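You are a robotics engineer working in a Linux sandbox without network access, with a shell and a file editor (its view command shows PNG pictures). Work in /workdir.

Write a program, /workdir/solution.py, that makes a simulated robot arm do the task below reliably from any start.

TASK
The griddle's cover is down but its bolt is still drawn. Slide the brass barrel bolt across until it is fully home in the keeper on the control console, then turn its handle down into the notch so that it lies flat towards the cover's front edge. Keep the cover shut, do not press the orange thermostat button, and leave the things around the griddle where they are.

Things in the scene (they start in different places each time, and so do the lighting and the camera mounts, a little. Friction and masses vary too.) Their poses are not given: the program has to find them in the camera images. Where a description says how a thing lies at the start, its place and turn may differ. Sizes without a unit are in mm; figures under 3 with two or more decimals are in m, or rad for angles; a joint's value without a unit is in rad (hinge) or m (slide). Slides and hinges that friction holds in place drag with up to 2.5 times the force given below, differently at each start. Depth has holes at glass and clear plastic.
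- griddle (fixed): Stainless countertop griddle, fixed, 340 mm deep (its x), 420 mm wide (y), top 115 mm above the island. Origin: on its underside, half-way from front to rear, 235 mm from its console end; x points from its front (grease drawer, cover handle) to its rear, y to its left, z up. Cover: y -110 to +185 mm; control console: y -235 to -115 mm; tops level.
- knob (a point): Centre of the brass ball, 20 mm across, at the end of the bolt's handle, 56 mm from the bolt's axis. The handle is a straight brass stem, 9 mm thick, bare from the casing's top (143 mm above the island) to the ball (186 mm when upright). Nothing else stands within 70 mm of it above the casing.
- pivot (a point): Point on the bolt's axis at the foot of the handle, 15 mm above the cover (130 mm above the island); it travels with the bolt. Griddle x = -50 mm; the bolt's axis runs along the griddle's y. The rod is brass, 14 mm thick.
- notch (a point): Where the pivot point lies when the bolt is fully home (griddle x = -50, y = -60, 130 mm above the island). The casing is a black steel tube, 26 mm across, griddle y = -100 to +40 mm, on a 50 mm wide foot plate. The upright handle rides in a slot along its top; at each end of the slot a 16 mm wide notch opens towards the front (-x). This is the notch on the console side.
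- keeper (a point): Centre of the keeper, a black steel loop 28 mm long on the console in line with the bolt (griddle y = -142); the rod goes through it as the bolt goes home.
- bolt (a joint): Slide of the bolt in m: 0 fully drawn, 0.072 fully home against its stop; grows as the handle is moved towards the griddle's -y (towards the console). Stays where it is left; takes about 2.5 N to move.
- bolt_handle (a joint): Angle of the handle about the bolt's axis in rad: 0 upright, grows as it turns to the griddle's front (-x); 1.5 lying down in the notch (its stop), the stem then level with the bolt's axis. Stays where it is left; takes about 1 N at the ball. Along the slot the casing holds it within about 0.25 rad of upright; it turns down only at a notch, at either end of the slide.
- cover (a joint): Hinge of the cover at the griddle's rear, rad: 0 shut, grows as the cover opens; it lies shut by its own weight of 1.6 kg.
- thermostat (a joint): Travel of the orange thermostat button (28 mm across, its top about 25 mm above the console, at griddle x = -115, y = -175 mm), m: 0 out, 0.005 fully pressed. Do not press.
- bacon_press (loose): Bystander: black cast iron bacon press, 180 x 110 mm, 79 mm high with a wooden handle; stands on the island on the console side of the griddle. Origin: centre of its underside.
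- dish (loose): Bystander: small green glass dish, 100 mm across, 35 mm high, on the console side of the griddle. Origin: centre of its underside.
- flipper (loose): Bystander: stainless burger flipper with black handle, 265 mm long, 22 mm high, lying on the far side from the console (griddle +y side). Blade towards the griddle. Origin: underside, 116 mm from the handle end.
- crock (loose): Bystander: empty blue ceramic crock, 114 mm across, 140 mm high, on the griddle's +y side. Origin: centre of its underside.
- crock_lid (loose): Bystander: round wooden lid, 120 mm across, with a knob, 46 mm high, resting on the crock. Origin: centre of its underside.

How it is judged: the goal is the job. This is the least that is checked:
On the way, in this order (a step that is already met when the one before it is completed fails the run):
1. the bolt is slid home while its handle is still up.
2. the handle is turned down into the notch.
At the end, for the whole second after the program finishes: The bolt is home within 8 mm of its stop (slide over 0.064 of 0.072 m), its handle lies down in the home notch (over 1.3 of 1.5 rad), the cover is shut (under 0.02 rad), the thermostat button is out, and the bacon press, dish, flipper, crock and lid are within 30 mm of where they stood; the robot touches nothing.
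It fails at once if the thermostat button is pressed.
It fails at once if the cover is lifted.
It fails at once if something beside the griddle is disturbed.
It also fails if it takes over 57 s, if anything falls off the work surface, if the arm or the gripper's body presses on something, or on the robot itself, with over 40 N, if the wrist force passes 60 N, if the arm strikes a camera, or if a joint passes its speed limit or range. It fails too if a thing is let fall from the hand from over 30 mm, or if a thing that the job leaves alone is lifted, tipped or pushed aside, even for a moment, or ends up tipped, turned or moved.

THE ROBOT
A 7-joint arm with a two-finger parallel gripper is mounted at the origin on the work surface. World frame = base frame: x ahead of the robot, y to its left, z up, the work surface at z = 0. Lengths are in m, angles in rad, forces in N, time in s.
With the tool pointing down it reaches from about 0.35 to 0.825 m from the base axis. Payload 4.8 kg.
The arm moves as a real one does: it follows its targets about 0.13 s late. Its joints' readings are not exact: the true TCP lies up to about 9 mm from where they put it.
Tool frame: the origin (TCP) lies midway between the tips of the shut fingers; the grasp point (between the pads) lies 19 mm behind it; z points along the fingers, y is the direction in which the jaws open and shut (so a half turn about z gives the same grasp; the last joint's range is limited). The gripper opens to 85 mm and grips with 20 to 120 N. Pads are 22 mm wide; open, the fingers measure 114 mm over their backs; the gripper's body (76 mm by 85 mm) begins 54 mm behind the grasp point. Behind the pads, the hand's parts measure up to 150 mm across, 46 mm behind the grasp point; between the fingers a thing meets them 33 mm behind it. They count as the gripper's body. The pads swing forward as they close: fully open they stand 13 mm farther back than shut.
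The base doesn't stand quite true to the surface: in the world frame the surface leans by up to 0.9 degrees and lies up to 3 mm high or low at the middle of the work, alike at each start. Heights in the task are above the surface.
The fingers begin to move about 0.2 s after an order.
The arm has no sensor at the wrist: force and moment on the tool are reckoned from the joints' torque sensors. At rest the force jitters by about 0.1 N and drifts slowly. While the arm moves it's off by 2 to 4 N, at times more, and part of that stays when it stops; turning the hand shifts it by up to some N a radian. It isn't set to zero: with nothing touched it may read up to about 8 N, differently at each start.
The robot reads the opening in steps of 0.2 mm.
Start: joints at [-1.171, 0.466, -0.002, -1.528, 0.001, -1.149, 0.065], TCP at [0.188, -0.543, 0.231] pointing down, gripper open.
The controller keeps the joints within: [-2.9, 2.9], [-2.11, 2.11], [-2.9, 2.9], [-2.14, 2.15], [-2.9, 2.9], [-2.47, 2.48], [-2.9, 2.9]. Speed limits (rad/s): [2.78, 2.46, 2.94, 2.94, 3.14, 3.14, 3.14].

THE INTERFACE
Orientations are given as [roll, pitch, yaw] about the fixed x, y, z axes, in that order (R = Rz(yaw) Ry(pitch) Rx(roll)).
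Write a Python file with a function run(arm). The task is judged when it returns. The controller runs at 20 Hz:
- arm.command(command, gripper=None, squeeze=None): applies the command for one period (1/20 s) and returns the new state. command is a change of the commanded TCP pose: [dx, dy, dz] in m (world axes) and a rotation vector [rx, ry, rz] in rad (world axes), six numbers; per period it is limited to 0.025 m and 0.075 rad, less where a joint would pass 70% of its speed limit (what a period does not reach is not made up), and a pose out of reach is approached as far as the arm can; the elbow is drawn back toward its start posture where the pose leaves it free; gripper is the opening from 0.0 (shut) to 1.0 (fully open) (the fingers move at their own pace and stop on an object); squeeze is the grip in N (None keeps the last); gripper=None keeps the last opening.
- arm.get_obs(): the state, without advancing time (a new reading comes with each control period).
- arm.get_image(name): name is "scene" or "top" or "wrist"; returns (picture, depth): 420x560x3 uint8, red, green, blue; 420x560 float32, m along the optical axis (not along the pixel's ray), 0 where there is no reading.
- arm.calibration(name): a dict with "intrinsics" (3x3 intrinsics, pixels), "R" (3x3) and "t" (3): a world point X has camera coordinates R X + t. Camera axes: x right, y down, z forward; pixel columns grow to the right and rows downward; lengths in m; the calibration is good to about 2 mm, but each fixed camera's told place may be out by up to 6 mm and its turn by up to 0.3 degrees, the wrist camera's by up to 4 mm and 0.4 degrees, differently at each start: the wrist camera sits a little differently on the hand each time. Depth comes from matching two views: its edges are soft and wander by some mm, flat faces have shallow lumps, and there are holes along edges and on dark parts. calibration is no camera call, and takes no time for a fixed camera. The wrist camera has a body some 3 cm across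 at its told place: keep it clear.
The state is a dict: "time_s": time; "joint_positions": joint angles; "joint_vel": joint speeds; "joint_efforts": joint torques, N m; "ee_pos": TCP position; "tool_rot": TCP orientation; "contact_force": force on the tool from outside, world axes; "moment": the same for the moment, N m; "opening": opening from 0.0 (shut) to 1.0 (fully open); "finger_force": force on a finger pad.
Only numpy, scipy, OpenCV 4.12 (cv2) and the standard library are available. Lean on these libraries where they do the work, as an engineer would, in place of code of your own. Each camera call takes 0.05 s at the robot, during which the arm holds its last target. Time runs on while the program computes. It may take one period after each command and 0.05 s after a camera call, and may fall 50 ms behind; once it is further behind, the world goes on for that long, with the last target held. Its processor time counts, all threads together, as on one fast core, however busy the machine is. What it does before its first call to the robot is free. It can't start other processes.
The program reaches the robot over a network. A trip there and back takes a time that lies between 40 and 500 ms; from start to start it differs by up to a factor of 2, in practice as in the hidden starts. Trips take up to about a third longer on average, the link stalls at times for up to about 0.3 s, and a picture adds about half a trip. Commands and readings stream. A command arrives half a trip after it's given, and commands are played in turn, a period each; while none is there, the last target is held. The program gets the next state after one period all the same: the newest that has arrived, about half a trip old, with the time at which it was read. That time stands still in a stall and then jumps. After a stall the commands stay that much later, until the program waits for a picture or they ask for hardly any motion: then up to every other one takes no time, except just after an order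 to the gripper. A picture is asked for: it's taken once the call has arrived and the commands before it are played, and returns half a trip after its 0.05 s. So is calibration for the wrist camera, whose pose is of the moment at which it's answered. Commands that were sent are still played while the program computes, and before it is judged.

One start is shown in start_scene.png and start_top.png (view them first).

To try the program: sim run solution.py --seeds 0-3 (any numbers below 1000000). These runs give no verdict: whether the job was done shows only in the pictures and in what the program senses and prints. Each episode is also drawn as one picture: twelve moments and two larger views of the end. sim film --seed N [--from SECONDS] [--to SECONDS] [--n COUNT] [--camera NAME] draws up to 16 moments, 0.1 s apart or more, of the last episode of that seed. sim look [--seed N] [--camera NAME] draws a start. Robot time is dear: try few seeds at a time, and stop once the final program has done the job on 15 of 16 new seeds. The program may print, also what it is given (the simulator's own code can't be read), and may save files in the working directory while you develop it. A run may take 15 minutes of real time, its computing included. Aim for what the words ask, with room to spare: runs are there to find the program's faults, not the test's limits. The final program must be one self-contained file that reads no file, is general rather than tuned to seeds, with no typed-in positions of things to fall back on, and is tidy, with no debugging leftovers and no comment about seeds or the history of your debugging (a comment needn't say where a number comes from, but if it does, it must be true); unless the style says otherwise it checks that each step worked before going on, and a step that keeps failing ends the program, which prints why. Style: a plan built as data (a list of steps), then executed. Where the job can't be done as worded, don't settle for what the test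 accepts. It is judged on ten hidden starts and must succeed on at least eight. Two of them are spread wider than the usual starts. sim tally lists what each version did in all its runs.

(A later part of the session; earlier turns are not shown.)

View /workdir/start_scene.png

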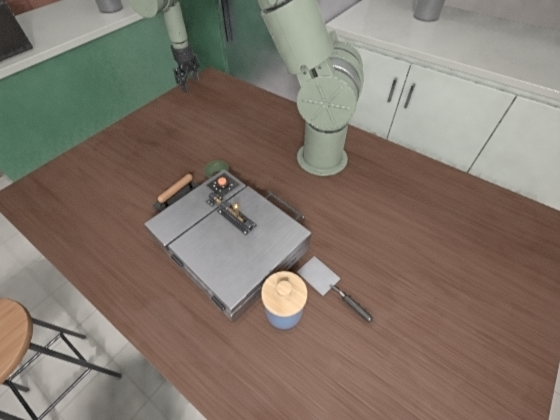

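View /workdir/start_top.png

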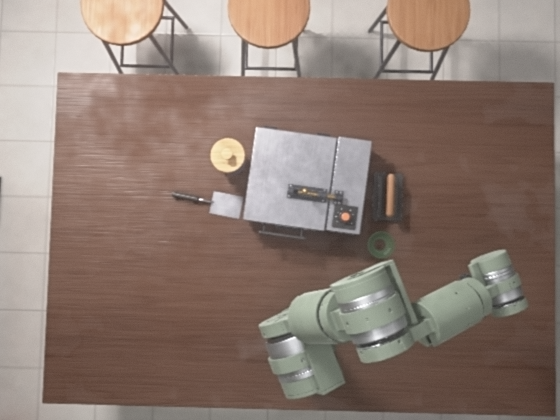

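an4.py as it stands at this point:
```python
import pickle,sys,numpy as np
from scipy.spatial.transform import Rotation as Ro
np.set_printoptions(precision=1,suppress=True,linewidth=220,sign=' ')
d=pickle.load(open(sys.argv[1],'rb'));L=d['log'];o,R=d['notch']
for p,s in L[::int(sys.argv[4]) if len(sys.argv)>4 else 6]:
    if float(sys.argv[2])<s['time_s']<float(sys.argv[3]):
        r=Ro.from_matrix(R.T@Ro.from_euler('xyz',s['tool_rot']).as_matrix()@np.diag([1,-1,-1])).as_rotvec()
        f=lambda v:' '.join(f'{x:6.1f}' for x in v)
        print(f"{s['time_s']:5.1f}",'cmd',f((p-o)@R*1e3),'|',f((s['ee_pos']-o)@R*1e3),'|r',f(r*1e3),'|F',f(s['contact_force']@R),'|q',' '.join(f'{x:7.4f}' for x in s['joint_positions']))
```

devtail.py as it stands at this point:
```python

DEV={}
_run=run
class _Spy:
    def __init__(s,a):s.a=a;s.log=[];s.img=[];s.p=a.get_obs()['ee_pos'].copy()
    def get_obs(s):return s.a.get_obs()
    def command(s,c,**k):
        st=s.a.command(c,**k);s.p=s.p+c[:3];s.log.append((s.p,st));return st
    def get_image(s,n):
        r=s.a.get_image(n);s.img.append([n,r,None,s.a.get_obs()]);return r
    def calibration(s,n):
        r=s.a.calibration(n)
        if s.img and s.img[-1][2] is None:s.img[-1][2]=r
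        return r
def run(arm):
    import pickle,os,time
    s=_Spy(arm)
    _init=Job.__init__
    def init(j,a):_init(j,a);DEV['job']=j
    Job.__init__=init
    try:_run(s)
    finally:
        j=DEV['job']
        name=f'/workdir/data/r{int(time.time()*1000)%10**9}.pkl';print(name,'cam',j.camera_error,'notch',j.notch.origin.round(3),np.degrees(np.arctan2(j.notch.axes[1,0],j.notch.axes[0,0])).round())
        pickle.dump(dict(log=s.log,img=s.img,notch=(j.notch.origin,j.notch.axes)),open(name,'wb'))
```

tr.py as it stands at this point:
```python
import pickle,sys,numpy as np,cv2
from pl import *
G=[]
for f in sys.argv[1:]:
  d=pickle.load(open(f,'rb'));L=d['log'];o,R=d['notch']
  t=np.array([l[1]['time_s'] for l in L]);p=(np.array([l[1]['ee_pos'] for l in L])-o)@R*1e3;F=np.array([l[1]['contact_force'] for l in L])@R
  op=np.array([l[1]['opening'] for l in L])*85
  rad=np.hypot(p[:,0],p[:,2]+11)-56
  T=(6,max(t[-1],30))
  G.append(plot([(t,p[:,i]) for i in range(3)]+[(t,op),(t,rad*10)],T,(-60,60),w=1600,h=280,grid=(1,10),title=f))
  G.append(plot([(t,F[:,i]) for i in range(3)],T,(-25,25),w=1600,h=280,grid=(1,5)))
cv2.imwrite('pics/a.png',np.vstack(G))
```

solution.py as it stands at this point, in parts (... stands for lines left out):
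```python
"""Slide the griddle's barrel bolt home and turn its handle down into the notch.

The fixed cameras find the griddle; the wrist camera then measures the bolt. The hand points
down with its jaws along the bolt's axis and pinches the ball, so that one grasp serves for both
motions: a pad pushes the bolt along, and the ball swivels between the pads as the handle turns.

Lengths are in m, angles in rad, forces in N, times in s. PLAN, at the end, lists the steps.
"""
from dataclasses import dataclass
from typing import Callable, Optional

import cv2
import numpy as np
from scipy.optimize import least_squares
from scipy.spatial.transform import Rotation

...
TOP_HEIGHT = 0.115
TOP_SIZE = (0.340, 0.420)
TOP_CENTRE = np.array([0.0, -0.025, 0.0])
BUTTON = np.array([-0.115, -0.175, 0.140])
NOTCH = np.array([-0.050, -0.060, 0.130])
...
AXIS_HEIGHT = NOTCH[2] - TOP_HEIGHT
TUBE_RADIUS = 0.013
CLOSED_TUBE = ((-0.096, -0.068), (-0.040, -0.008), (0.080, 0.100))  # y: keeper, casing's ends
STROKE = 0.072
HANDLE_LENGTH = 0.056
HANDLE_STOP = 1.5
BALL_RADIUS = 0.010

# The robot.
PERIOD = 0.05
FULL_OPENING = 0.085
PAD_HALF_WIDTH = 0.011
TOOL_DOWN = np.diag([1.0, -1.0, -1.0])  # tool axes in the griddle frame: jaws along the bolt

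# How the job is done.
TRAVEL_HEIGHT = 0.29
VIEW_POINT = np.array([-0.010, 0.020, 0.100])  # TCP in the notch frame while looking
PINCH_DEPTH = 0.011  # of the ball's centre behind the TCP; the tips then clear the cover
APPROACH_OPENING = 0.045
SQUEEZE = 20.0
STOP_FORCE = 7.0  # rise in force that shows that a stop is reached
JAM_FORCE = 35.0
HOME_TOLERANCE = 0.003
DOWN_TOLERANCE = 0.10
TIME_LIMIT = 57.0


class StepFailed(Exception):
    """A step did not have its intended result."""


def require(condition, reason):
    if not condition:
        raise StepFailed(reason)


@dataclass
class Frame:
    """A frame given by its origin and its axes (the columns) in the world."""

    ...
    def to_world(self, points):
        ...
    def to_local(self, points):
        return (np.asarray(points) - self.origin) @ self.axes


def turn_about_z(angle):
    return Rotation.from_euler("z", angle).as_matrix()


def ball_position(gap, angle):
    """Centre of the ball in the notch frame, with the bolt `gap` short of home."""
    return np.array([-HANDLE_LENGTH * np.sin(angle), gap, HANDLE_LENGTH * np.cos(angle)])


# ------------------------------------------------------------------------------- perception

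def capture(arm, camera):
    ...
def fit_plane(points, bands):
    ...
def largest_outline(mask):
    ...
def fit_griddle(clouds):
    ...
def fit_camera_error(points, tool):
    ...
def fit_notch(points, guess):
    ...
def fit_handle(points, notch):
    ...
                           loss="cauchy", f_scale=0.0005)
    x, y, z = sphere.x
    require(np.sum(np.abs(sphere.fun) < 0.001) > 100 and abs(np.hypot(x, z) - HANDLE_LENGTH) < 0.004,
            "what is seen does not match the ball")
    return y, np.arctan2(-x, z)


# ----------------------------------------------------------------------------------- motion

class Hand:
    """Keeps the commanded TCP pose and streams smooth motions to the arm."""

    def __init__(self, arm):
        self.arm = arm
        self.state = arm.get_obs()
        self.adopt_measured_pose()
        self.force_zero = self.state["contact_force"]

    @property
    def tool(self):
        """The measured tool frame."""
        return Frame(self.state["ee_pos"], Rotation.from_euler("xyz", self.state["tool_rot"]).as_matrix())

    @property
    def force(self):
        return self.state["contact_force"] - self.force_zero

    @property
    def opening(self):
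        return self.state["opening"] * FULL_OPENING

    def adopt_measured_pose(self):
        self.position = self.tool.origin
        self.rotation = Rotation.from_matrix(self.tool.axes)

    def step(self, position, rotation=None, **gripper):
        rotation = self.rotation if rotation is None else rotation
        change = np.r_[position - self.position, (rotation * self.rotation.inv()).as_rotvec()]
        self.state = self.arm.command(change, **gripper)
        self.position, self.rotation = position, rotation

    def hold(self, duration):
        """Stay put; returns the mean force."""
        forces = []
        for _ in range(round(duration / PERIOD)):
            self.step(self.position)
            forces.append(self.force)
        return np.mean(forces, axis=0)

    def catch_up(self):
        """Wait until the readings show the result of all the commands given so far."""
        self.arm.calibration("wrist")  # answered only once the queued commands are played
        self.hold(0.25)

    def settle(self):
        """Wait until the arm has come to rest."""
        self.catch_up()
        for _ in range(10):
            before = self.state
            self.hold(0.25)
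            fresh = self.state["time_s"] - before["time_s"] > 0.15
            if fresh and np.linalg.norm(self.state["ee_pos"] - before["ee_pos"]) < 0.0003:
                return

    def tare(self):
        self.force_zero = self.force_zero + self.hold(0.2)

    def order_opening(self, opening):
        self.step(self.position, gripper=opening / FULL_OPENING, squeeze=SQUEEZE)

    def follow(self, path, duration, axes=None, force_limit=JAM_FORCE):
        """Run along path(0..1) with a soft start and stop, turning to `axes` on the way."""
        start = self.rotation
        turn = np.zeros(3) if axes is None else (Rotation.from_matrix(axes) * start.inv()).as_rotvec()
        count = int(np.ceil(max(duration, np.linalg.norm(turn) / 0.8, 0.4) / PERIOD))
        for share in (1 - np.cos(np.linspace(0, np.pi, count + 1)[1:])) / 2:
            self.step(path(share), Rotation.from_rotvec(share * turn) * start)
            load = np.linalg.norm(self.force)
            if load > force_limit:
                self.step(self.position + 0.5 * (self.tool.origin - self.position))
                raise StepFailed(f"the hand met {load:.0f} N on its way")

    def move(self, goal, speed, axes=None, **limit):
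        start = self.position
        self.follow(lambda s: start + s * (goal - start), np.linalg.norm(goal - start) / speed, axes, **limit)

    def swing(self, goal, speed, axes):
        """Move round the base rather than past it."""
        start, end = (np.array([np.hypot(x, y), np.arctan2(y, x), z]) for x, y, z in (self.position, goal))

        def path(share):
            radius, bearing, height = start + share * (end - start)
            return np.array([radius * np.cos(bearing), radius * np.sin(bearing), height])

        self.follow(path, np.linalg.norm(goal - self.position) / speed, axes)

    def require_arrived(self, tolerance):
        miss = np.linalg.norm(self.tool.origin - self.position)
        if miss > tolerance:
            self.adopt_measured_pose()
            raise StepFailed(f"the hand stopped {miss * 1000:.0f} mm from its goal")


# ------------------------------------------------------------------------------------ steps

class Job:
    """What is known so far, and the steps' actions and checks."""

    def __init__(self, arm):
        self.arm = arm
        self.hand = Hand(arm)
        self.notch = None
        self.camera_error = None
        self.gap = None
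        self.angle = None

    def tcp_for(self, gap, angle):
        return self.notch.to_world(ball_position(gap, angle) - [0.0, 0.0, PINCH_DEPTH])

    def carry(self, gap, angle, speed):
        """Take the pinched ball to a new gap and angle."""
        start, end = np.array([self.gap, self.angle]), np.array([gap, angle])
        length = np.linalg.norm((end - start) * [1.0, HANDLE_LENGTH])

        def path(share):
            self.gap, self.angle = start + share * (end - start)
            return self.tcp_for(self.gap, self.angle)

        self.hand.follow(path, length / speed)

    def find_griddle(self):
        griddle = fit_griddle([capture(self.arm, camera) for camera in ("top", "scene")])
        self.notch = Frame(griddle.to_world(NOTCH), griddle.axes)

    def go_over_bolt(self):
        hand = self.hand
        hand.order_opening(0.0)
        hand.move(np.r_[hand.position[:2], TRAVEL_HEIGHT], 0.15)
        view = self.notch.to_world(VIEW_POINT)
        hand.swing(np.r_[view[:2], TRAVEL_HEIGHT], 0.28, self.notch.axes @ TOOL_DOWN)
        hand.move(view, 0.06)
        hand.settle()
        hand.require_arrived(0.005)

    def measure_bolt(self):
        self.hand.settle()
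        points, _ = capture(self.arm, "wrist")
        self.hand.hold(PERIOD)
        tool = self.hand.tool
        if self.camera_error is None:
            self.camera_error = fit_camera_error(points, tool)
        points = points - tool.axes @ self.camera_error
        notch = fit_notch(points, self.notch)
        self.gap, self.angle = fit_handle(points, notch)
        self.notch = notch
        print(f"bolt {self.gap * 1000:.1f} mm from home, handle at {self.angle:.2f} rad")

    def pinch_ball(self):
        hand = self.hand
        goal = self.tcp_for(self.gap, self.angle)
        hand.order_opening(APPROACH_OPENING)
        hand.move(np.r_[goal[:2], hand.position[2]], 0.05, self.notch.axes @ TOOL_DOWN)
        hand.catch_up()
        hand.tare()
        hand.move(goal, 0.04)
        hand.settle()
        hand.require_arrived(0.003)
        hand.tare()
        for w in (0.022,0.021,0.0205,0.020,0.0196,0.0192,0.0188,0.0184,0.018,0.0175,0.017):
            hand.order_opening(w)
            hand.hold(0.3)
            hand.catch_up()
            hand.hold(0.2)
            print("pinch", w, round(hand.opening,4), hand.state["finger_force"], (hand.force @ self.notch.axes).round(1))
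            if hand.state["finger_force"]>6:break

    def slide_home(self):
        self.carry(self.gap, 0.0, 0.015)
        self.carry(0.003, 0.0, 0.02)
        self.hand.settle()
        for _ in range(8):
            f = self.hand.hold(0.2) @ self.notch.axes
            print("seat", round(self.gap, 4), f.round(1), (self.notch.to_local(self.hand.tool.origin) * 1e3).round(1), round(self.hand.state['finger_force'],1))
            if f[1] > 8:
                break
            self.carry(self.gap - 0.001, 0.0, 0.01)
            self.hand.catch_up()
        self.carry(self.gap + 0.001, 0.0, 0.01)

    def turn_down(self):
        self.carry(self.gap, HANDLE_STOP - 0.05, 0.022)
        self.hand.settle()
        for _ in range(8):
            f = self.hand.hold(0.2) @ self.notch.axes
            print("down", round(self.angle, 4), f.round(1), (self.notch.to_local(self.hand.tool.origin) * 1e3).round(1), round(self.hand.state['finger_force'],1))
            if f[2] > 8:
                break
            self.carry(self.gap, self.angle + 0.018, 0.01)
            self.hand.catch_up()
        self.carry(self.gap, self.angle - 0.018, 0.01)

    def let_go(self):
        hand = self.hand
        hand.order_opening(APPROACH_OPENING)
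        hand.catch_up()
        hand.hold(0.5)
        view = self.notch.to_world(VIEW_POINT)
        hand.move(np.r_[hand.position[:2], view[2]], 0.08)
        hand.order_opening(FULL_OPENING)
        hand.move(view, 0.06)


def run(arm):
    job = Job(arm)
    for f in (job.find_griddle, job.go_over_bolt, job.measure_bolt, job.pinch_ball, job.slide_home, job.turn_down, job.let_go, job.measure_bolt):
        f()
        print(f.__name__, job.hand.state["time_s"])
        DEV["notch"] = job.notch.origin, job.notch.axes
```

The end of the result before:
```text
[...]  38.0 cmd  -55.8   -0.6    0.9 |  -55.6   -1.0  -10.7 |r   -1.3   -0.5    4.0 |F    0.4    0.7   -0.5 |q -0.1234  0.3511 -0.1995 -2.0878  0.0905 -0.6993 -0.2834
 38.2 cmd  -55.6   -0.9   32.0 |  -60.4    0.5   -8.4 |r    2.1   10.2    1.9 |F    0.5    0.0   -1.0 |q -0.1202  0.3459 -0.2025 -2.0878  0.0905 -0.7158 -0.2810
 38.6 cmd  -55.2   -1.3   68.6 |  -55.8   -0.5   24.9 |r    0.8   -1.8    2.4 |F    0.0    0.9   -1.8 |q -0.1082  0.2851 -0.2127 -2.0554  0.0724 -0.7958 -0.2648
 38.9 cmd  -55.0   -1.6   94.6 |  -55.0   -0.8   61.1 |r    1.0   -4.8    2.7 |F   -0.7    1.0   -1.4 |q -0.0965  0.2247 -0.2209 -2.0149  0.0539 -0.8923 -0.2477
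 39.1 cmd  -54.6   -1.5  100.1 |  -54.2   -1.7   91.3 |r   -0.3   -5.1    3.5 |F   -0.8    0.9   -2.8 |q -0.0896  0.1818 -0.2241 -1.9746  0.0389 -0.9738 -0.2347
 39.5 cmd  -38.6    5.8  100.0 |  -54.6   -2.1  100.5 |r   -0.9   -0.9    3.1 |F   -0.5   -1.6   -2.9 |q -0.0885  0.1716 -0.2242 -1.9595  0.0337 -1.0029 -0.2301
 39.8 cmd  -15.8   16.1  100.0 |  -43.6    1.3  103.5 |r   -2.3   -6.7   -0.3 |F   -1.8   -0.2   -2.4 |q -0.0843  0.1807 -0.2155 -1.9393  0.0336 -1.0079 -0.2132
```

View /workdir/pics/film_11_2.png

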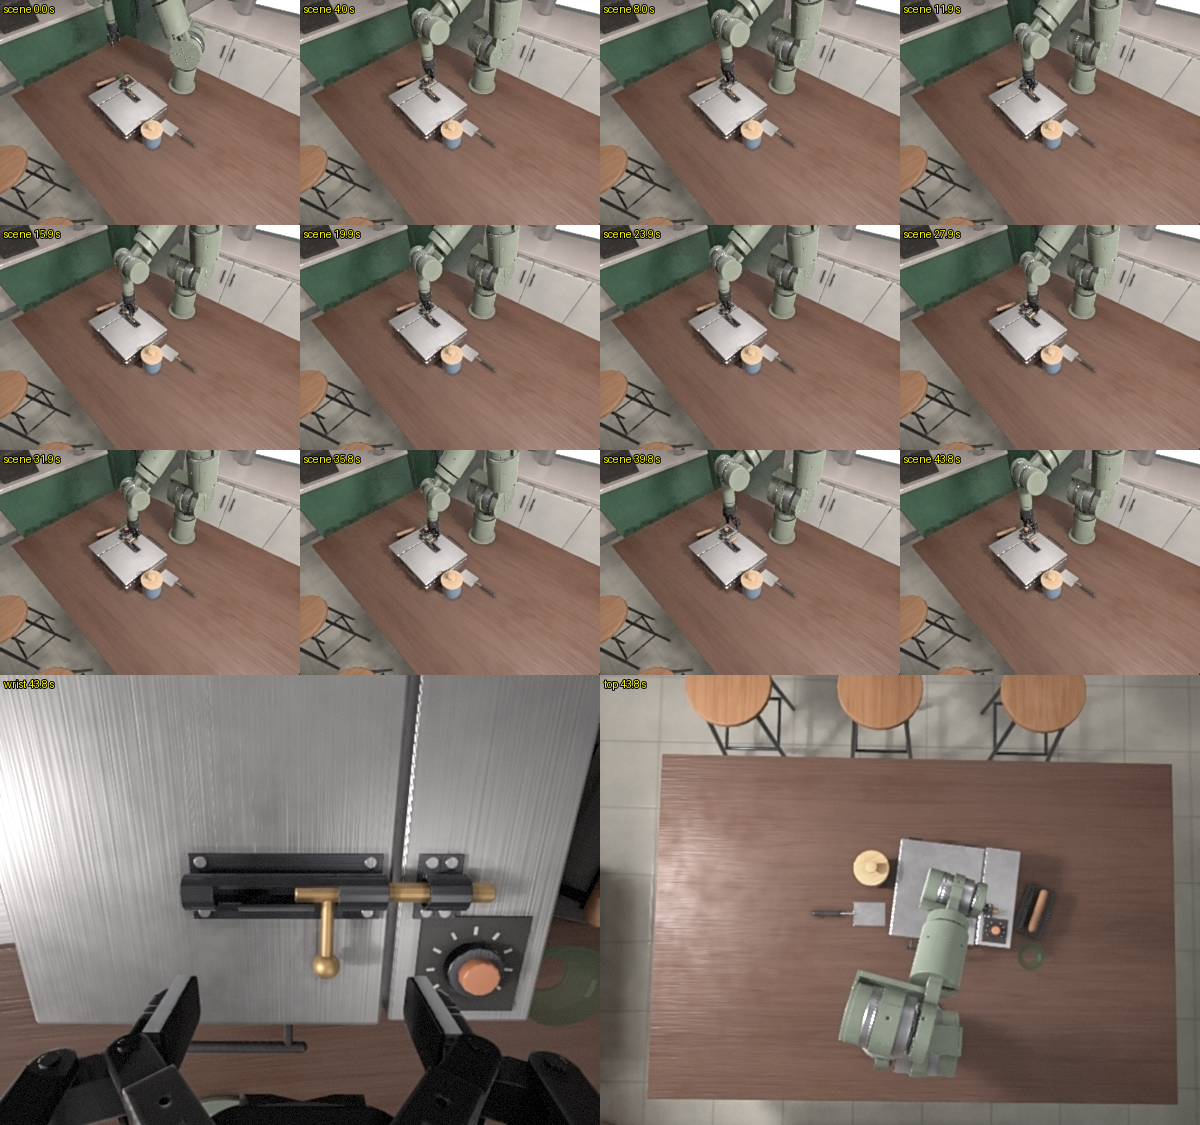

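```bash
cd /workdir; cat > kin.py <<'E'
import pickle,glob,numpy as np
from scipy.optimize import least_squares
S=[l[2] for f in glob.glob('data/q*.pkl') for l in pickle.load(open(f,'rb'))['log']]+[l[1] for f in glob.glob('data/r*.pkl') for l in pickle.load(open(f,'rb'))['log']]
from scipy.spatial.transform import Rotation as Ro
P=np.array([s['ee_pos'] for s in S]);Z=Ro.from_euler('xyz',[s['tool_rot'] for s in S]).as_matrix()[:,:,2];q=np.array([s['joint_positions'][3] for s in S])
def f(x):
    W=P-x[0]*Z-[0,0,x[1]]
    return np.linalg.norm(W,axis=1)-np.sqrt(x[2]+x[3]*np.cos(q))
r=least_squares(f,[.3,.36,.34,.33]);print(r.x,r.fun.std());x=r.x
for z,lean in((.12,0),(.12,.15),(.12,.2),(.12,.25),(.23,0),(.23,.15),(.29,0)):
    D2=x[2]+x[3]*np.cos(2.12);print(z,lean,np.sqrt(D2-(z+x[0]*np.cos(lean)-x[1])**2)-x[0]*np.sin(lean))
E
python3 kin.py; python3 an4.py data/r214495505.pkl 18 31 5
```

```text
[-0.20755361 -0.15975505  0.35147213  0.37577982] 0.008862568229620634
0.12 0 0.38742605478951103
0.12 0.15 0.4180008809972156
0.12 0.2 0.4278666607568851
0.12 0.25 0.4375173960120608
0.23 0 0.3494490390397539
0.23 0.15 0.3792403752657525
0.29 0 0.3108865676621291
 18.1 cmd   -0.4   42.0   44.9 |   -0.5   41.5   45.6 |r   -0.9   -0.1   -1.3 |F   -1.6    4.2    1.5 |q  0.1090  0.4216 -0.0765 -1.7590  0.0312 -0.9557 -0.4610
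 18.3 cmd   -0.4   42.0   44.9 |   -0.4   41.6   45.6 |r   -0.4   -0.5   -2.1 |F   -1.2    2.0    1.1 |q  0.1090  0.4217 -0.0769 -1.7588  0.0322 -0.9556 -0.4611
 18.6 cmd   -0.3   42.0   44.9 |   -0.4   41.6   45.6 |r   -0.4   -0.4   -2.0 |F   -1.0    2.0    2.3 |q  0.1090  0.4217 -0.0769 -1.7588  0.0322 -0.9556 -0.4612
 18.8 cmd   -0.1   42.0   44.9 |   -0.4   41.7   45.5 |r   -0.4   -0.3   -1.7 |F   -1.2    1.2    3.4 |q  0.1091  0.4218 -0.0769 -1.7588  0.0322 -0.9556 -0.4613
 19.1 cmd   -0.1   41.1   44.9 |   -0.1   41.6   45.6 |r   -0.8   -0.6   -1.5 |F   -1.4    2.6   -0.0 |q  0.1101  0.4223 -0.0777 -1.7579  0.0322 -0.9557 -0.4613
 19.3 cmd   -0.1   37.3   44.9 |    0.5   41.3   45.6 |r   -1.1   -0.9    0.4 |F   -2.0    3.0    1.8 |q  0.1101  0.4232 -0.0777 -1.7567  0.0322 -0.9557 -0.4632
 19.6 cmd   -0.1   31.3   44.9 |    1.6   38.2   45.6 |r   -2.1   -2.4    2.7 |F   -1.8    3.0    0.7 |q  0.1056  0.4264 -0.0777 -1.7516  0.0322 -0.9557 -0.4698
 19.8 cmd   -0.1   23.9   44.9 |   -0.0   30.4   45.6 |r   -1.8   -1.0   -1.6 |F    1.7    3.9   -0.8 |q  0.0905  0.4318 -0.0777 -1.7430  0.0322 -0.9602 -0.4803
 20.1 cmd   -0.1   16.3   44.9 |   -1.0   22.8   45.6 |r   -1.5   -0.1   -3.8 |F    1.2    5.3   -1.3 |q  0.0762  0.4378 -0.0777 -1.7333  0.0326 -0.9647 -0.4924
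 20.3 cmd   -0.2    9.7   44.9 |   -0.7   16.3   45.5 |r    0.0   -0.1   -3.5 |F   -3.0    4.4    1.4 |q  0.0620  0.4441 -0.0750 -1.7229  0.0334 -0.9694 -0.5045
 20.6 cmd   -0.2    4.9   44.9 |   -0.2    9.6   45.5 |r    0.5   -0.8   -3.0 |F   -1.6    3.8    0.6 |q  0.0483  0.4503 -0.0723 -1.7125  0.0334 -0.9731 -0.5160
 20.8 cmd   -0.2    2.8   44.9 |    0.0    5.2   45.5 |r    0.9   -1.2   -3.1 |F   -2.2    3.7    1.5 |q  0.0393  0.4543 -0.0705 -1.7058  0.0334 -0.9757 -0.5231
 21.2 cmd   -0.2    2.8   44.9 |    0.1    3.1   45.5 |r    1.2   -1.4   -3.0 |F   -1.1    3.7    1.4 |q  0.0343  0.4560 -0.0688 -1.7027  0.0330 -0.9769 -0.5264
 21.5 cmd   -0.2    2.8   44.9 |    0.1    2.8   45.5 |r   -0.2   -0.5   -1.0 |F   -1.2    3.3   -0.3 |q  0.0343  0.4560 -0.0680 -1.7027  0.0307 -0.9769 -0.5264
 21.7 cmd   -0.2    2.8   44.9 |   -0.1    2.3   45.5 |r   -0.4   -0.4   -1.2 |F    0.7    2.9    0.2 |q  0.0329  0.4560 -0.0672 -1.7027  0.0299 -0.9769 -0.5264
 21.9 cmd   -0.2    2.1   44.9 |   -0.0    2.2   45.5 |r   -0.6   -0.3   -0.8 |F    0.2    3.2    1.1 |q  0.0325  0.4560 -0.0666 -1.7027  0.0293 -0.9769 -0.5264
 22.4 cmd   -0.2    1.8   44.9 |   -0.4    1.4   45.5 |r   -0.7   -0.3   -1.8 |F    1.0    3.1    3.2 |q  0.0300  0.4560 -0.0654 -1.7027  0.0287 -0.9769 -0.5264
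 22.6 cmd   -0.2    1.8   44.9 |   -0.3    1.3   45.4 |r   -0.7   -0.2   -1.7 |F    0.4    3.1    3.5 |q  0.0298  0.4560 -0.0651 -1.7027  0.0285 -0.9769 -0.5264
 22.8 cmd   -0.2    1.5   44.9 |   -0.5    1.4   45.4 |r   -0.5    0.4   -1.4 |F    1.1    2.5    3.7 |q  0.0293  0.4560 -0.0646 -1.7027  0.0280 -0.9775 -0.5264
 23.1 cmd   -0.2    0.8   44.9 |   -0.5    1.2   45.4 |r   -0.2    0.3   -1.7 |F    1.5    3.5    5.5 |q  0.0283  0.4560 -0.0638 -1.7027  0.0280 -0.9776 -0.5264
 23.5 cmd   -0.2    0.8   44.9 |   -0.3    0.4   45.6 |r   -0.4   -0.6   -2.8 |F   -0.4    3.1   -2.9 |q  0.0266  0.4560 -0.0632 -1.7017  0.0280 -0.9776 -0.5264
 23.7 cmd   -0.2    0.7   44.9 |   -0.4    0.5   45.6 |r   -0.7    0.3   -1.6 |F    0.6    2.8   -3.8 |q  0.0266  0.4560 -0.0626 -1.7017  0.0268 -0.9782 -0.5264
 24.0 cmd   -0.2   -0.1   44.9 |   -0.5    0.3   45.6 |r   -0.6    0.2   -1.5 |F    1.6    3.7   -2.9 |q  0.0260  0.4560 -0.0623 -1.7017  0.0268 -0.9782 -0.5269
 24.3 cmd   -0.2   -0.2   44.9 |   -0.2   -0.3   45.8 |r   -0.5   -0.7   -1.5 |F   -0.5    8.8   -8.6 |q  0.0239  0.4560 -0.0611 -1.7008  0.0268 -0.9783 -0.5279
 24.6 cmd   -0.2   -0.2   44.9 |   -0.2   -0.3   45.8 |r   -0.4   -0.7   -1.5 |F   -0.5    8.4   -8.0 |q  0.0237  0.4560 -0.0609 -1.7008  0.0268 -0.9783 -0.5279
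 24.8 cmd   -0.2   -0.7   44.9 |   -0.1   -0.3   45.8 |r   -0.3   -0.8   -1.5 |F   -0.6    8.4   -7.6 |q  0.0234  0.4560 -0.0606 -1.7008  0.0268 -0.9783 -0.5279
 25.2 cmd   -0.2   -1.2   44.9 |   -0.2   -0.6   45.7 |r    0.7    0.1   -1.5 |F   -0.3   13.4   -3.0 |q  0.0218  0.4569 -0.0596 -1.6995  0.0269 -0.9800 -0.5287
 25.5 cmd   -0.2   -1.2   44.9 |   -0.2   -0.6   45.6 |r    0.9    0.2   -0.9 |F   -0.5   13.8   -0.5 |q  0.0216  0.4572 -0.0594 -1.6992  0.0269 -0.9802 -0.5293
 25.7 cmd   -0.2   -1.1   44.9 |   -0.1   -0.6   45.6 |r    1.0    0.2   -0.8 |F   -0.6   13.7   -0.1 |q  0.0213  0.4572 -0.0591 -1.6992  0.0269 -0.9802 -0.5293
 26.0 cmd   -0.2   -0.3   44.9 |   -0.1   -0.6   45.6 |r    1.1    0.1   -0.8 |F   -0.5   13.0    0.1 |q  0.0212  0.4572 -0.0589 -1.6992  0.0269 -0.9802 -0.5293
 26.2 cmd   -0.8   -0.2   44.9 |   -0.1   -0.6   45.6 |r    1.1    0.1   -0.7 |F   -0.4   13.0    0.2 |q  0.0212  0.4572 -0.0588 -1.6992  0.0269 -0.9802 -0.5293
 26.5 cmd   -3.1   -0.2   44.8 |   -0.0   -0.5   45.6 |r    1.1    0.1   -0.7 |F   -0.5   12.8    0.2 |q  0.0212  0.4572 -0.0588 -1.6992  0.0269 -0.9802 -0.5293
 26.7 cmd   -7.1   -0.2   44.5 |   -0.0   -0.6   45.6 |r    1.1    0.1    0.7 |F   -0.6   12.5   -0.0 |q  0.0212  0.4572 -0.0588 -1.6992  0.0269 -0.9802 -0.5307
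 27.0 cmd  -12.6   -0.2   43.5 |   -2.2   -0.2   45.2 |r    1.9    1.6    4.1 |F    2.3    6.4   10.9 |q  0.0199  0.4550 -0.0589 -1.7037  0.0268 -0.9795 -0.5355
 27.2 cmd  -19.1   -0.2   41.6 |   -6.7   -0.3   44.9 |r    0.9    0.9    5.8 |F    1.3    7.7    9.7 |q  0.0178  0.4486 -0.0609 -1.7153  0.0268 -0.9733 -0.5415
 27.5 cmd  -26.2   -0.2   38.5 |  -14.2   -0.6   43.1 |r   -0.0    3.0    7.6 |F   -2.5   12.9   12.5 |q  0.0154  0.4419 -0.0656 -1.7325  0.0268 -0.9641 -0.5503
 27.7 cmd  -33.3   -0.2   34.1 |  -22.1   -0.8   39.9 |r   -0.8    5.4    9.4 |F   -3.6   14.7   12.1 |q  0.0128  0.4368 -0.0704 -1.7513  0.0269 -0.9522 -0.5596
 28.0 cmd  -39.8   -0.2   28.5 |  -30.0   -0.8   35.2 |r   -0.8    6.9   10.2 |F   -6.6   14.8   12.9 |q  0.0097  0.4337 -0.0756 -1.7717  0.0287 -0.9363 -0.5696
 28.2 cmd  -45.3   -0.2   22.1 |  -36.9   -0.8   29.5 |r   -0.5    7.4   10.1 |F   -7.3   15.5   10.5 |q  0.0066  0.4331 -0.0802 -1.7910  0.0315 -0.9183 -0.5789
 28.5 cmd  -49.6   -0.2   15.4 |  -42.0   -0.8   24.1 |r   -1.1    5.4   10.1 |F   -5.4   17.4    7.1 |q  0.0039  0.4332 -0.0837 -1.8085  0.0345 -0.8988 -0.5872
 28.7 cmd  -52.5   -0.2    9.1 |  -45.3   -0.9   19.7 |r   -2.5    1.8   10.3 |F   -5.3   18.9    6.7 |q  0.0018  0.4332 -0.0862 -1.8230  0.0374 -0.8806 -0.5939
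 29.0 cmd  -54.3   -0.2    3.5 |  -48.7   -0.9   13.6 |r   -2.3    2.2   10.3 |F   -8.9   18.2    6.9 |q -0.0000  0.4382 -0.0883 -1.8350  0.0395 -0.8640 -0.5993
 29.2 cmd  -55.3   -0.2   -0.7 |  -51.1   -0.9    7.6 |r   -1.7    3.5   10.1 |F  -10.7   18.9    5.9 |q -0.0014  0.4452 -0.0896 -1.8438  0.0413 -0.8499 -0.6032
 29.5 cmd  -55.7   -0.2   -3.4 |  -52.3   -0.8    3.3 |r   -1.4    4.0   10.1 |F  -11.5   18.4    6.2 |q -0.0021  0.4506 -0.0904 -1.8493  0.0427 -0.8396 -0.6056
 29.7 cmd  -55.8   -0.2   -4.3 |  -52.9   -0.8    0.4 |r   -1.2    4.3   10.0 |F  -11.0   17.8    6.0 |q -0.0023  0.4546 -0.0910 -1.8524  0.0438 -0.8329 -0.6071
 30.1 cmd  -55.8   -0.2   -4.3 |  -53.2   -0.8   -0.7 |r   -1.0    4.4    9.8 |F  -10.9   18.5    6.4 |q -0.0022  0.4563 -0.0916 -1.8534  0.0446 -0.8303 -0.6079
 30.4 cmd  -55.8   -0.2   -4.3 |  -53.2   -0.9   -0.7 |r   -0.9    4.1    9.4 |F   -9.8   19.1    5.8 |q -0.0022  0.4563 -0.0920 -1.8534  0.0451 -0.8302 -0.6081
 30.6 cmd  -55.8   -0.2   -4.3 |  -53.2   -0.9   -0.7 |r   -0.8    3.9    9.0 |F   -8.9   19.7    5.5 |q -0.0022  0.4563 -0.0923 -1.8534  0.0456 -0.8301 -0.6084
 30.9 cmd  -55.9   -0.2   -5.1 |  -53.2   -1.0   -0.7 |r   -0.8    3.5    8.7 |F   -8.5   20.7    5.6 |q -0.0022  0.4563 -0.0927 -1.8534  0.0461 -0.8299 -0.6087
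```

```bash
cd /workdir; python3 - <<'E'
s=open('solution.py').read()
a=s.index('# The robot.');b=s.index('class StepFailed')
s=s[:a]+'''# The robot.
PERIOD = 0.05
FULL_OPENING = 0.085
PAD_HALF_WIDTH = 0.011
SQUEEZE = 20.0

# How the job is done.
LEAN = 0.2  # fingers towards the griddle's front: keeps the elbow off its limit close to the base
TOOL_AXES = Rotation.from_euler("xy", [np.pi, LEAN]).as_matrix()  # in the notch frame
TRAVEL_HEIGHT = 0.29
VIEW_POINT = np.array([-0.020, 0.020, 0.100])  # TCP in the notch frame while looking
APPROACH_OPENING = 0.045
PINCH_DEPTH = 0.010  # of the ball's centre behind the TCP; the tips then clear the cover
PINCH_OPENINGS = (0.0190, 0.0186, 0.0182)
PINCH_FORCE = 5.0  # enough to turn the handle, yet the ball slips before anything is strained
YIELD_RATE = 0.00025  # m/s per N of force across the path
YIELD_DEADBAND = 3.0
YIELD_RANGE = 0.004
STOP_FORCE = 5.0  # rise in force that shows that a stop is reached
JAM_FORCE = 35.0
HOME_TOLERANCE = 0.003
DOWN_TOLERANCE = 0.1
ATTEMPTS = 3


'''+s[b:]
s=s.replace('''The fixed cameras find the griddle; the wrist camera then measures the bolt. The hand points
down with its jaws along the bolt's axis and pinches the ball, so that one grasp serves for both
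motions: a pad pushes the bolt along, and the ball swivels between the pads as the handle turns.
''','''The fixed cameras find the griddle; the wrist camera then measures the bolt. The hand pinches the
ball lightly, with its jaws along the bolt's axis, so that one grasp serves for both motions: a pad
pushes the bolt along, and the ball swivels between the pads as the handle turns. Both stops are
found by feel, and the wrist camera checks the result.
''').replace("from typing import Callable, Optional","from typing import Callable")
a=s.index('# ----------------------------------------------------------------------------------- motion')
s=s[:a]+'''# ----------------------------------------------------------------------------------- motion

def soft_ramp(duration):
    """The shares of a motion done after each period, with a soft start and stop."""
    count = int(np.ceil(max(duration, 0.4) / PERIOD))
    return (1 - np.cos(np.linspace(0, np.pi, count + 1)[1:])) / 2


class Hand:
    """Keeps the commanded TCP pose and streams smooth motions to the arm."""

    def __init__(self, arm):
        self.arm = arm
        self.state = arm.get_obs()
        self.force_zero = self.state["contact_force"]
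        self.adopt_measured_pose()

    @property
    def tool(self):
        """The measured tool frame."""
        return Frame(self.state["ee_pos"], Rotation.from_euler("xyz", self.state["tool_rot"]).as_matrix())

    @property
    def force(self):
        return self.state["contact_force"] - self.force_zero

    def adopt_measured_pose(self):
        self.position = self.tool.origin
        self.rotation = Rotation.from_matrix(self.tool.axes)

    def step(self, position, rotation=None, **gripper):
        rotation = self.rotation if rotation is None else rotation
        change = np.r_[position - self.position, (rotation * self.rotation.inv()).as_rotvec()]
        self.state = self.arm.command(change, **gripper)
        self.position, self.rotation = position, rotation

    def hold(self, duration):
        """Stay put; returns the mean force."""
        forces = []
        for _ in range(round(duration / PERIOD)):
            self.step(self.position)
            forces.append(self.force)
        return np.mean(forces, axis=0)

    def catch_up(self):
        """Wait until the readings show the result of all the commands given so far."""
        self.arm.calibration("wrist")  # answered only once the queued commands are played
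        self.hold(0.2)

    def settle(self):
        """Wait until the arm has come to rest."""
        self.catch_up()
        for _ in range(8):
            before = self.state
            self.hold(0.25)
            fresh = self.state["time_s"] - before["time_s"] > 0.15
            if fresh and np.linalg.norm(self.state["ee_pos"] - before["ee_pos"]) < 0.0003:
                return

    def tare(self):
        self.force_zero = self.force_zero + self.hold(0.15)

    def order_opening(self, opening):
        self.step(self.position, gripper=opening / FULL_OPENING, squeeze=SQUEEZE)

    def require_unjammed(self):
        load = np.linalg.norm(self.force)
        require(load < JAM_FORCE, f"the hand met {load:.0f} N on its way")

    def require_arrived(self, tolerance):
        """For a hand at rest and touching nothing: a miss means that commands were cut short."""
        miss = np.linalg.norm(self.tool.origin - self.position)
        if miss > tolerance:
            self.adopt_measured_pose()
            raise StepFailed(f"the hand stopped {miss * 1000:.0f} mm from its goal")

    def follow(self, path, duration, axes=None):
        """Run along path(0..1), turning to `axes` on the way."""
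        start = self.rotation
        turn = np.zeros(3) if axes is None else (Rotation.from_matrix(axes) * start.inv()).as_rotvec()
        for share in soft_ramp(max(duration, np.linalg.norm(turn) / 0.8)):
            self.step(path(share), Rotation.from_rotvec(share * turn) * start)
            self.require_unjammed()

    def move(self, goal, speed, axes=None):
        start = self.position
        self.follow(lambda share: start + share * (goal - start), np.linalg.norm(goal - start) / speed, axes)

    def swing(self, goal, speed, axes):
        """Move round the base rather than past it."""
        start, end = (np.array([np.hypot(x, y), np.arctan2(y, x), z]) for x, y, z in (self.position, goal))

        def path(share):
            radius, bearing, height = start + share * (end - start)
            return np.array([radius * np.cos(bearing), radius * np.sin(bearing), height])

        self.follow(path, np.linalg.norm(goal - self.position) / speed, axes)


# ------------------------------------------------------------------------------------ steps

class Job:
    """What is known so far, and the steps' actions and checks."""

    def __init__(self, arm):
        self.arm = arm
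        self.hand = Hand(arm)
        self.notch = None
        self.camera_error = None
        # The ball's place: as last seen or, while it is pinched, as commanded.
        self.gap = self.angle = None
        # How far the hand has given way to force, along the bolt and along the handle.
        self.give = np.zeros(2)
        self.near_ball = False

    @property
    def tool_axes(self):
        return self.notch.axes @ TOOL_AXES

    @property
    def pinch_position(self):
        ball = ball_position(self.gap + self.give[0], self.angle, HANDLE_LENGTH + self.give[1])
        return self.notch.to_world(ball + PINCH_DEPTH * TOOL_AXES[:, 2])

    def felt_place(self):
        """(gap, angle) of the pinched ball, from the measured TCP."""
        x, y, z = self.notch.to_local(self.hand.tool.origin) - PINCH_DEPTH * TOOL_AXES[:, 2]
        return y, np.arctan2(-x, z)

    def felt_load(self):
        """Force on the hand: against sliding home, against turning down, and out along the handle."""
        x, y, z = self.hand.force @ self.notch.axes
        sine, cosine = np.sin(self.angle), np.cos(self.angle)
        return np.array([y, x * cosine + z * sine, z * cosine - x * sine])

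    def guide(self, gap, angle):
        """One period of carrying the ball, giving way to force across the path."""
        across = self.felt_load()[[0, 2]] * [gap == self.gap, True]
        excess = across - np.clip(across, -YIELD_DEADBAND, YIELD_DEADBAND)
        self.give = np.clip(self.give + YIELD_RATE * PERIOD * excess, -YIELD_RANGE, YIELD_RANGE)
        self.gap, self.angle = gap, angle
        self.hand.step(self.pinch_position)
        self.hand.require_unjammed()

    def carry(self, gap, angle, speed):
        start = np.array([self.gap, self.angle])
        change = [gap, angle] - start
        for share in soft_ramp(np.linalg.norm(change * [1.0, HANDLE_LENGTH]) / speed):
            self.guide(*(start + share * change))

    def feel_for_stop(self, gap_rate, angle_rate, duration):
        """Creep on until the resistance rises."""
        direction = 0 if gap_rate else 1
        self.hand.catch_up()
        drag = np.clip(self.felt_load()[direction], 3.0, 7.0)
        pressed = 0
        for _ in range(round(duration / PERIOD)):
            self.guide(self.gap + gap_rate * PERIOD, self.angle + angle_rate * PERIOD)
            pressed = pressed + 1 if self.felt_load()[direction] > drag + STOP_FORCE else 0
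            if pressed == 3:
                return
        raise StepFailed("no stop was felt")

    # Actions

    def find_griddle(self):
        griddle = fit_griddle([capture(self.arm, camera) for camera in ("top", "scene")])
        self.notch = Frame(griddle.to_world(NOTCH), griddle.axes)

    def go_over_bolt(self):
        hand = self.hand
        view = self.notch.to_world(VIEW_POINT)
        hand.order_opening(0.0)
        hand.move(np.r_[hand.position[:2], TRAVEL_HEIGHT], 0.15)
        hand.swing(np.r_[view[:2], TRAVEL_HEIGHT], 0.3, self.tool_axes)
        hand.move(view, 0.08)
        hand.settle()

    def measure_bolt(self):
        points, _ = capture(self.arm, "wrist")
        self.hand.hold(PERIOD)
        tool = self.hand.tool
        if self.camera_error is None:
            self.camera_error = fit_camera_error(points, tool)
        points = points - tool.axes @ self.camera_error
        notch = fit_notch(points, self.notch)
        self.gap, self.angle = fit_handle(points, notch)
        self.notch = notch
        print(f"seen: bolt {self.gap * 1000:.1f} mm from home, handle at {self.angle:.2f} rad")

    def straddle_ball(self):
        hand = self.hand
        self.give = np.zeros(2)
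        self.near_ball = True
        goal = self.pinch_position
        hand.order_opening(APPROACH_OPENING)
        hand.move(np.r_[goal[:2], hand.position[2]], 0.05, self.tool_axes)
        hand.move(goal, 0.045)
        hand.settle()

    def pinch_ball(self):
        hand = self.hand
        hand.tare()
        for opening in PINCH_OPENINGS:
            hand.order_opening(opening)
            hand.hold(0.4)
            hand.catch_up()
            if hand.state["finger_force"] > PINCH_FORCE:
                return

    def slide_home(self):
        if self.gap > 2 * HOME_TOLERANCE:
            self.carry(self.gap, 0.0, 0.015)
            self.carry(0.002, 0.0, 0.02)
        self.feel_for_stop(gap_rate=-0.002, angle_rate=0.0, duration=5.0)
        self.carry(self.felt_place()[0] - self.give[0] + 0.0015, self.angle, 0.01)

    def turn_down(self):
        self.carry(self.gap, HANDLE_STOP - 0.04, 0.022)
        self.feel_for_stop(gap_rate=0.0, angle_rate=0.06, duration=3.5)

    def withdraw(self):
        """Let go of the ball and return to the viewpoint."""
        hand = self.hand
        view = self.notch.to_world(VIEW_POINT)
        hand.order_opening(APPROACH_OPENING)
        hand.hold(0.5)
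        hand.catch_up()
        hand.move(np.r_[hand.position[:2], view[2]], 0.09)
        self.near_ball = False
        hand.order_opening(FULL_OPENING)
        hand.move(view, 0.06)
        hand.settle()

    # Checks

    def check_at_viewpoint(self):
        self.hand.require_arrived(0.006)

    def check_at_ball(self):
        self.hand.require_arrived(0.004)

    def check_pinched(self):
        require(self.hand.state["finger_force"] > PINCH_FORCE / 2, "the ball is not between the pads")

    def check_felt_home(self):
        self.check_pinched()
        gap, _ = self.felt_place()
        require(abs(gap) < HOME_TOLERANCE + 0.001, f"the bolt stopped {gap * 1000:.0f} mm from home")

    def check_felt_down(self):
        _, angle = self.felt_place()
        require(angle > HANDLE_STOP - 2 * DOWN_TOLERANCE, f"the handle stopped at {angle:.2f} rad")

    def check_seen_locked(self):
        require(self.gap < HOME_TOLERANCE, "the bolt is not home")
        require(self.angle > HANDLE_STOP - DOWN_TOLERANCE, "the handle is not down")


# ------------------------------------------------------------------------------------- plan

@dataclass(frozen=True)
class Step:
    name: str
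    action: Callable
    checks: tuple  # beyond those that the action makes itself
    retry_from: str  # where to resume, with the hand clear of the ball, if the step fails


PLAN = [
    Step("find griddle", Job.find_griddle, (), "find griddle"),
    Step("go over bolt", Job.go_over_bolt, (Job.check_at_viewpoint,), "go over bolt"),
    Step("measure bolt", Job.measure_bolt, (), "measure bolt"),
    Step("straddle ball", Job.straddle_ball, (Job.check_at_ball,), "measure bolt"),
    Step("pinch ball", Job.pinch_ball, (Job.check_pinched,), "measure bolt"),
    Step("slide home", Job.slide_home, (Job.check_felt_home,), "measure bolt"),
    Step("turn down", Job.turn_down, (Job.check_felt_down,), "measure bolt"),
    Step("withdraw", Job.withdraw, (Job.check_at_viewpoint,), "withdraw"),
    Step("look again", Job.measure_bolt, (), "look again"),
    Step("confirm", Job.check_seen_locked, (), "straddle ball"),
]


def run(arm):
    job = Job(arm)
    names = [step.name for step in PLAN]
    failures = dict.fromkeys(names, 0)
    index = 0
    while index < len(PLAN):
        step = PLAN[index]
        try:
            step.action(job)
            for check in step.checks:
                check(job)
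            index += 1
        except StepFailed as reason:
            print(f"{step.name} failed: {reason}")
            failures[step.name] += 1
            try:
                if job.near_ball:
                    job.withdraw()
            except StepFailed as obstacle:
                print(f"giving up, unable to withdraw: {obstacle}")
                return
            if failures[step.name] == ATTEMPTS:
                print(f"giving up: {step.name} failed {ATTEMPTS} times")
                return
            index = names.index(step.retry_from)
    print("done: the bolt is home and its handle is down")
'''
s=s.replace('''def ball_position(gap, angle):
    """Centre of the ball in the notch frame, with the bolt `gap` short of home."""
    return np.array([-HANDLE_LENGTH * np.sin(angle), gap, HANDLE_LENGTH * np.cos(angle)])''','''def ball_position(gap, angle, radius):
    """Centre of the ball in the notch frame, with the bolt `gap` short of home."""
    return np.array([-radius * np.sin(angle), gap, radius * np.cos(angle)])''')
open('solution.py','w').write(s)
d=open('devtail.py').read()
d=d.replace("    try:_run(s)","""    def wrap(st):
        def f(j):
            st.action(j)
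            if st.name in('pinch ball','slide home','turn down'):print(' ',st.name,round(j.hand.state['time_s'],1),np.round(j.felt_place(),4),j.felt_load().round(1),(j.give*1e3).round(1),round(j.hand.state['finger_force'],1))
        return Step(st.name,f,st.checks,st.retry_from)
    PLAN[:]=[wrap(x) for x in PLAN]
    try:_run(s)""").replace("print(name,","print('q4min',min(l[1]['joint_positions'][3] for l in s.log).round(2),name,")
open('devtail.py','w').write(d)
E
python3 -c "
from solution import *;print(TOOL_AXES)"; sed -i 's/p\[:,0\],p\[:,2\]+11/p[:,0]+2,p[:,2]+9.8/' tr.py
cat solution.py devtail.py > t.py; sim run t.py --seeds 2-4; python3 tr.py $(ls -t data/r*.pkl|head -3)
```

View /workdir/pics/a.png

```text
[[ 9.80066578e-01  2.43299760e-17 -1.98669331e-01]
 [ 1.54074396e-33 -1.00000000e+00 -1.22464680e-16]
 [-1.98669331e-01  1.20023540e-16 -9.80066578e-01]]
seed 2: ran (27.35 s, 0.06 s of it while the program computed)
  peaks (forces smoothed over 0.04 s; joint_speed as a share of its limit): {'wrist_N': 23.24, 'joint_speed': 0.25}
  printed:
    seen: bolt 36.7 mm from home, handle at 0.01 rad
      pinch ball 9.5 [ 0.0363 -0.0026] [ 1.  -0.5  2.8] [0. 0.] 6.4
      slide home 14.0 [-0.0003  0.    ] [11.8  2.9  1.7] [ 0.  -0.3] 7.5
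      turn down 20.9 [-0.      1.5266] [16.7 11.2  3.7] [4. 2.] 8.8
    seen: bolt 0.4 mm from home, handle at 1.51 rad
    done: the bolt is home and its handle is down
    q4min -1.95 /workdir/data/r214721906.pkl cam [-0.00349221  0.00028126  0.        ] notch [ 0.423 -0.16   0.13 ] -6.0
seed 3: ran (26.42 s, 0.05 s of it while the program computed)
  peaks (forces smoothed over 0.04 s; joint_speed as a share of its limit): {'wrist_N': 26.26, 'joint_speed': 0.23}
  printed:
    seen: bolt 42.2 mm from home, handle at 0.01 rad
      pinch ball 10.3 [0.0418 0.0075] [ 1.3 -0.7  2.6] [0. 0.] 6.3
      slide home 14.7 [-0.0002 -0.0018] [13.  -1.6  6.1] [0.  0.1] 7.6
      turn down 21.1 [-4.0000e-04  1.5024e+00] [16.8 11.5  1.6] [4.  1.1] 9.3
    seen: bolt 1.3 mm from home, handle at 1.51 rad
    done: the bolt is home and its handle is down
    q4min -1.74 /workdir/data/r214720290.pkl cam [ 0.00021146 -0.00023744  0.        ] notch [ 0.534 -0.05   0.133] 28.0
seed 4: ran (27.15 s, 0.06 s of it while the program computed)
  peaks (forces smoothed over 0.04 s; joint_speed as a share of its limit): {'wrist_N': 20.64, 'joint_speed': 0.25}
  printed:
    seen: bolt 43.8 mm from home, handle at 0.01 rad
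      pinch ball 11.0 [0.0435 0.0025] [ 0.6 -0.9  1.6] [0. 0.] 6.5
      slide home 16.1 [-0.0007 -0.0123] [14.9  2.  10.3] [0.  3.3] 8.4
      turn down 21.4 [-2.000e-04  1.493e+00] [14.3 11.5  1.2] [4. 3.] 8.2
    seen: bolt 0.1 mm from home, handle at 1.51 rad
    done: the bolt is home and its handle is down
    q4min -1.81 /workdir/data/r214721754.pkl cam [ 0.00026662 -0.00013665  0.        ] notch [ 0.505 -0.036  0.127] -6.0
seed 2 drawn, picture: /workdir/pics/film_14_2.png
seed 3 drawn, picture: /workdir/pics/film_14_3.png
seed 4 drawn, picture: /workdir/pics/film_14_4.png
3 run
```

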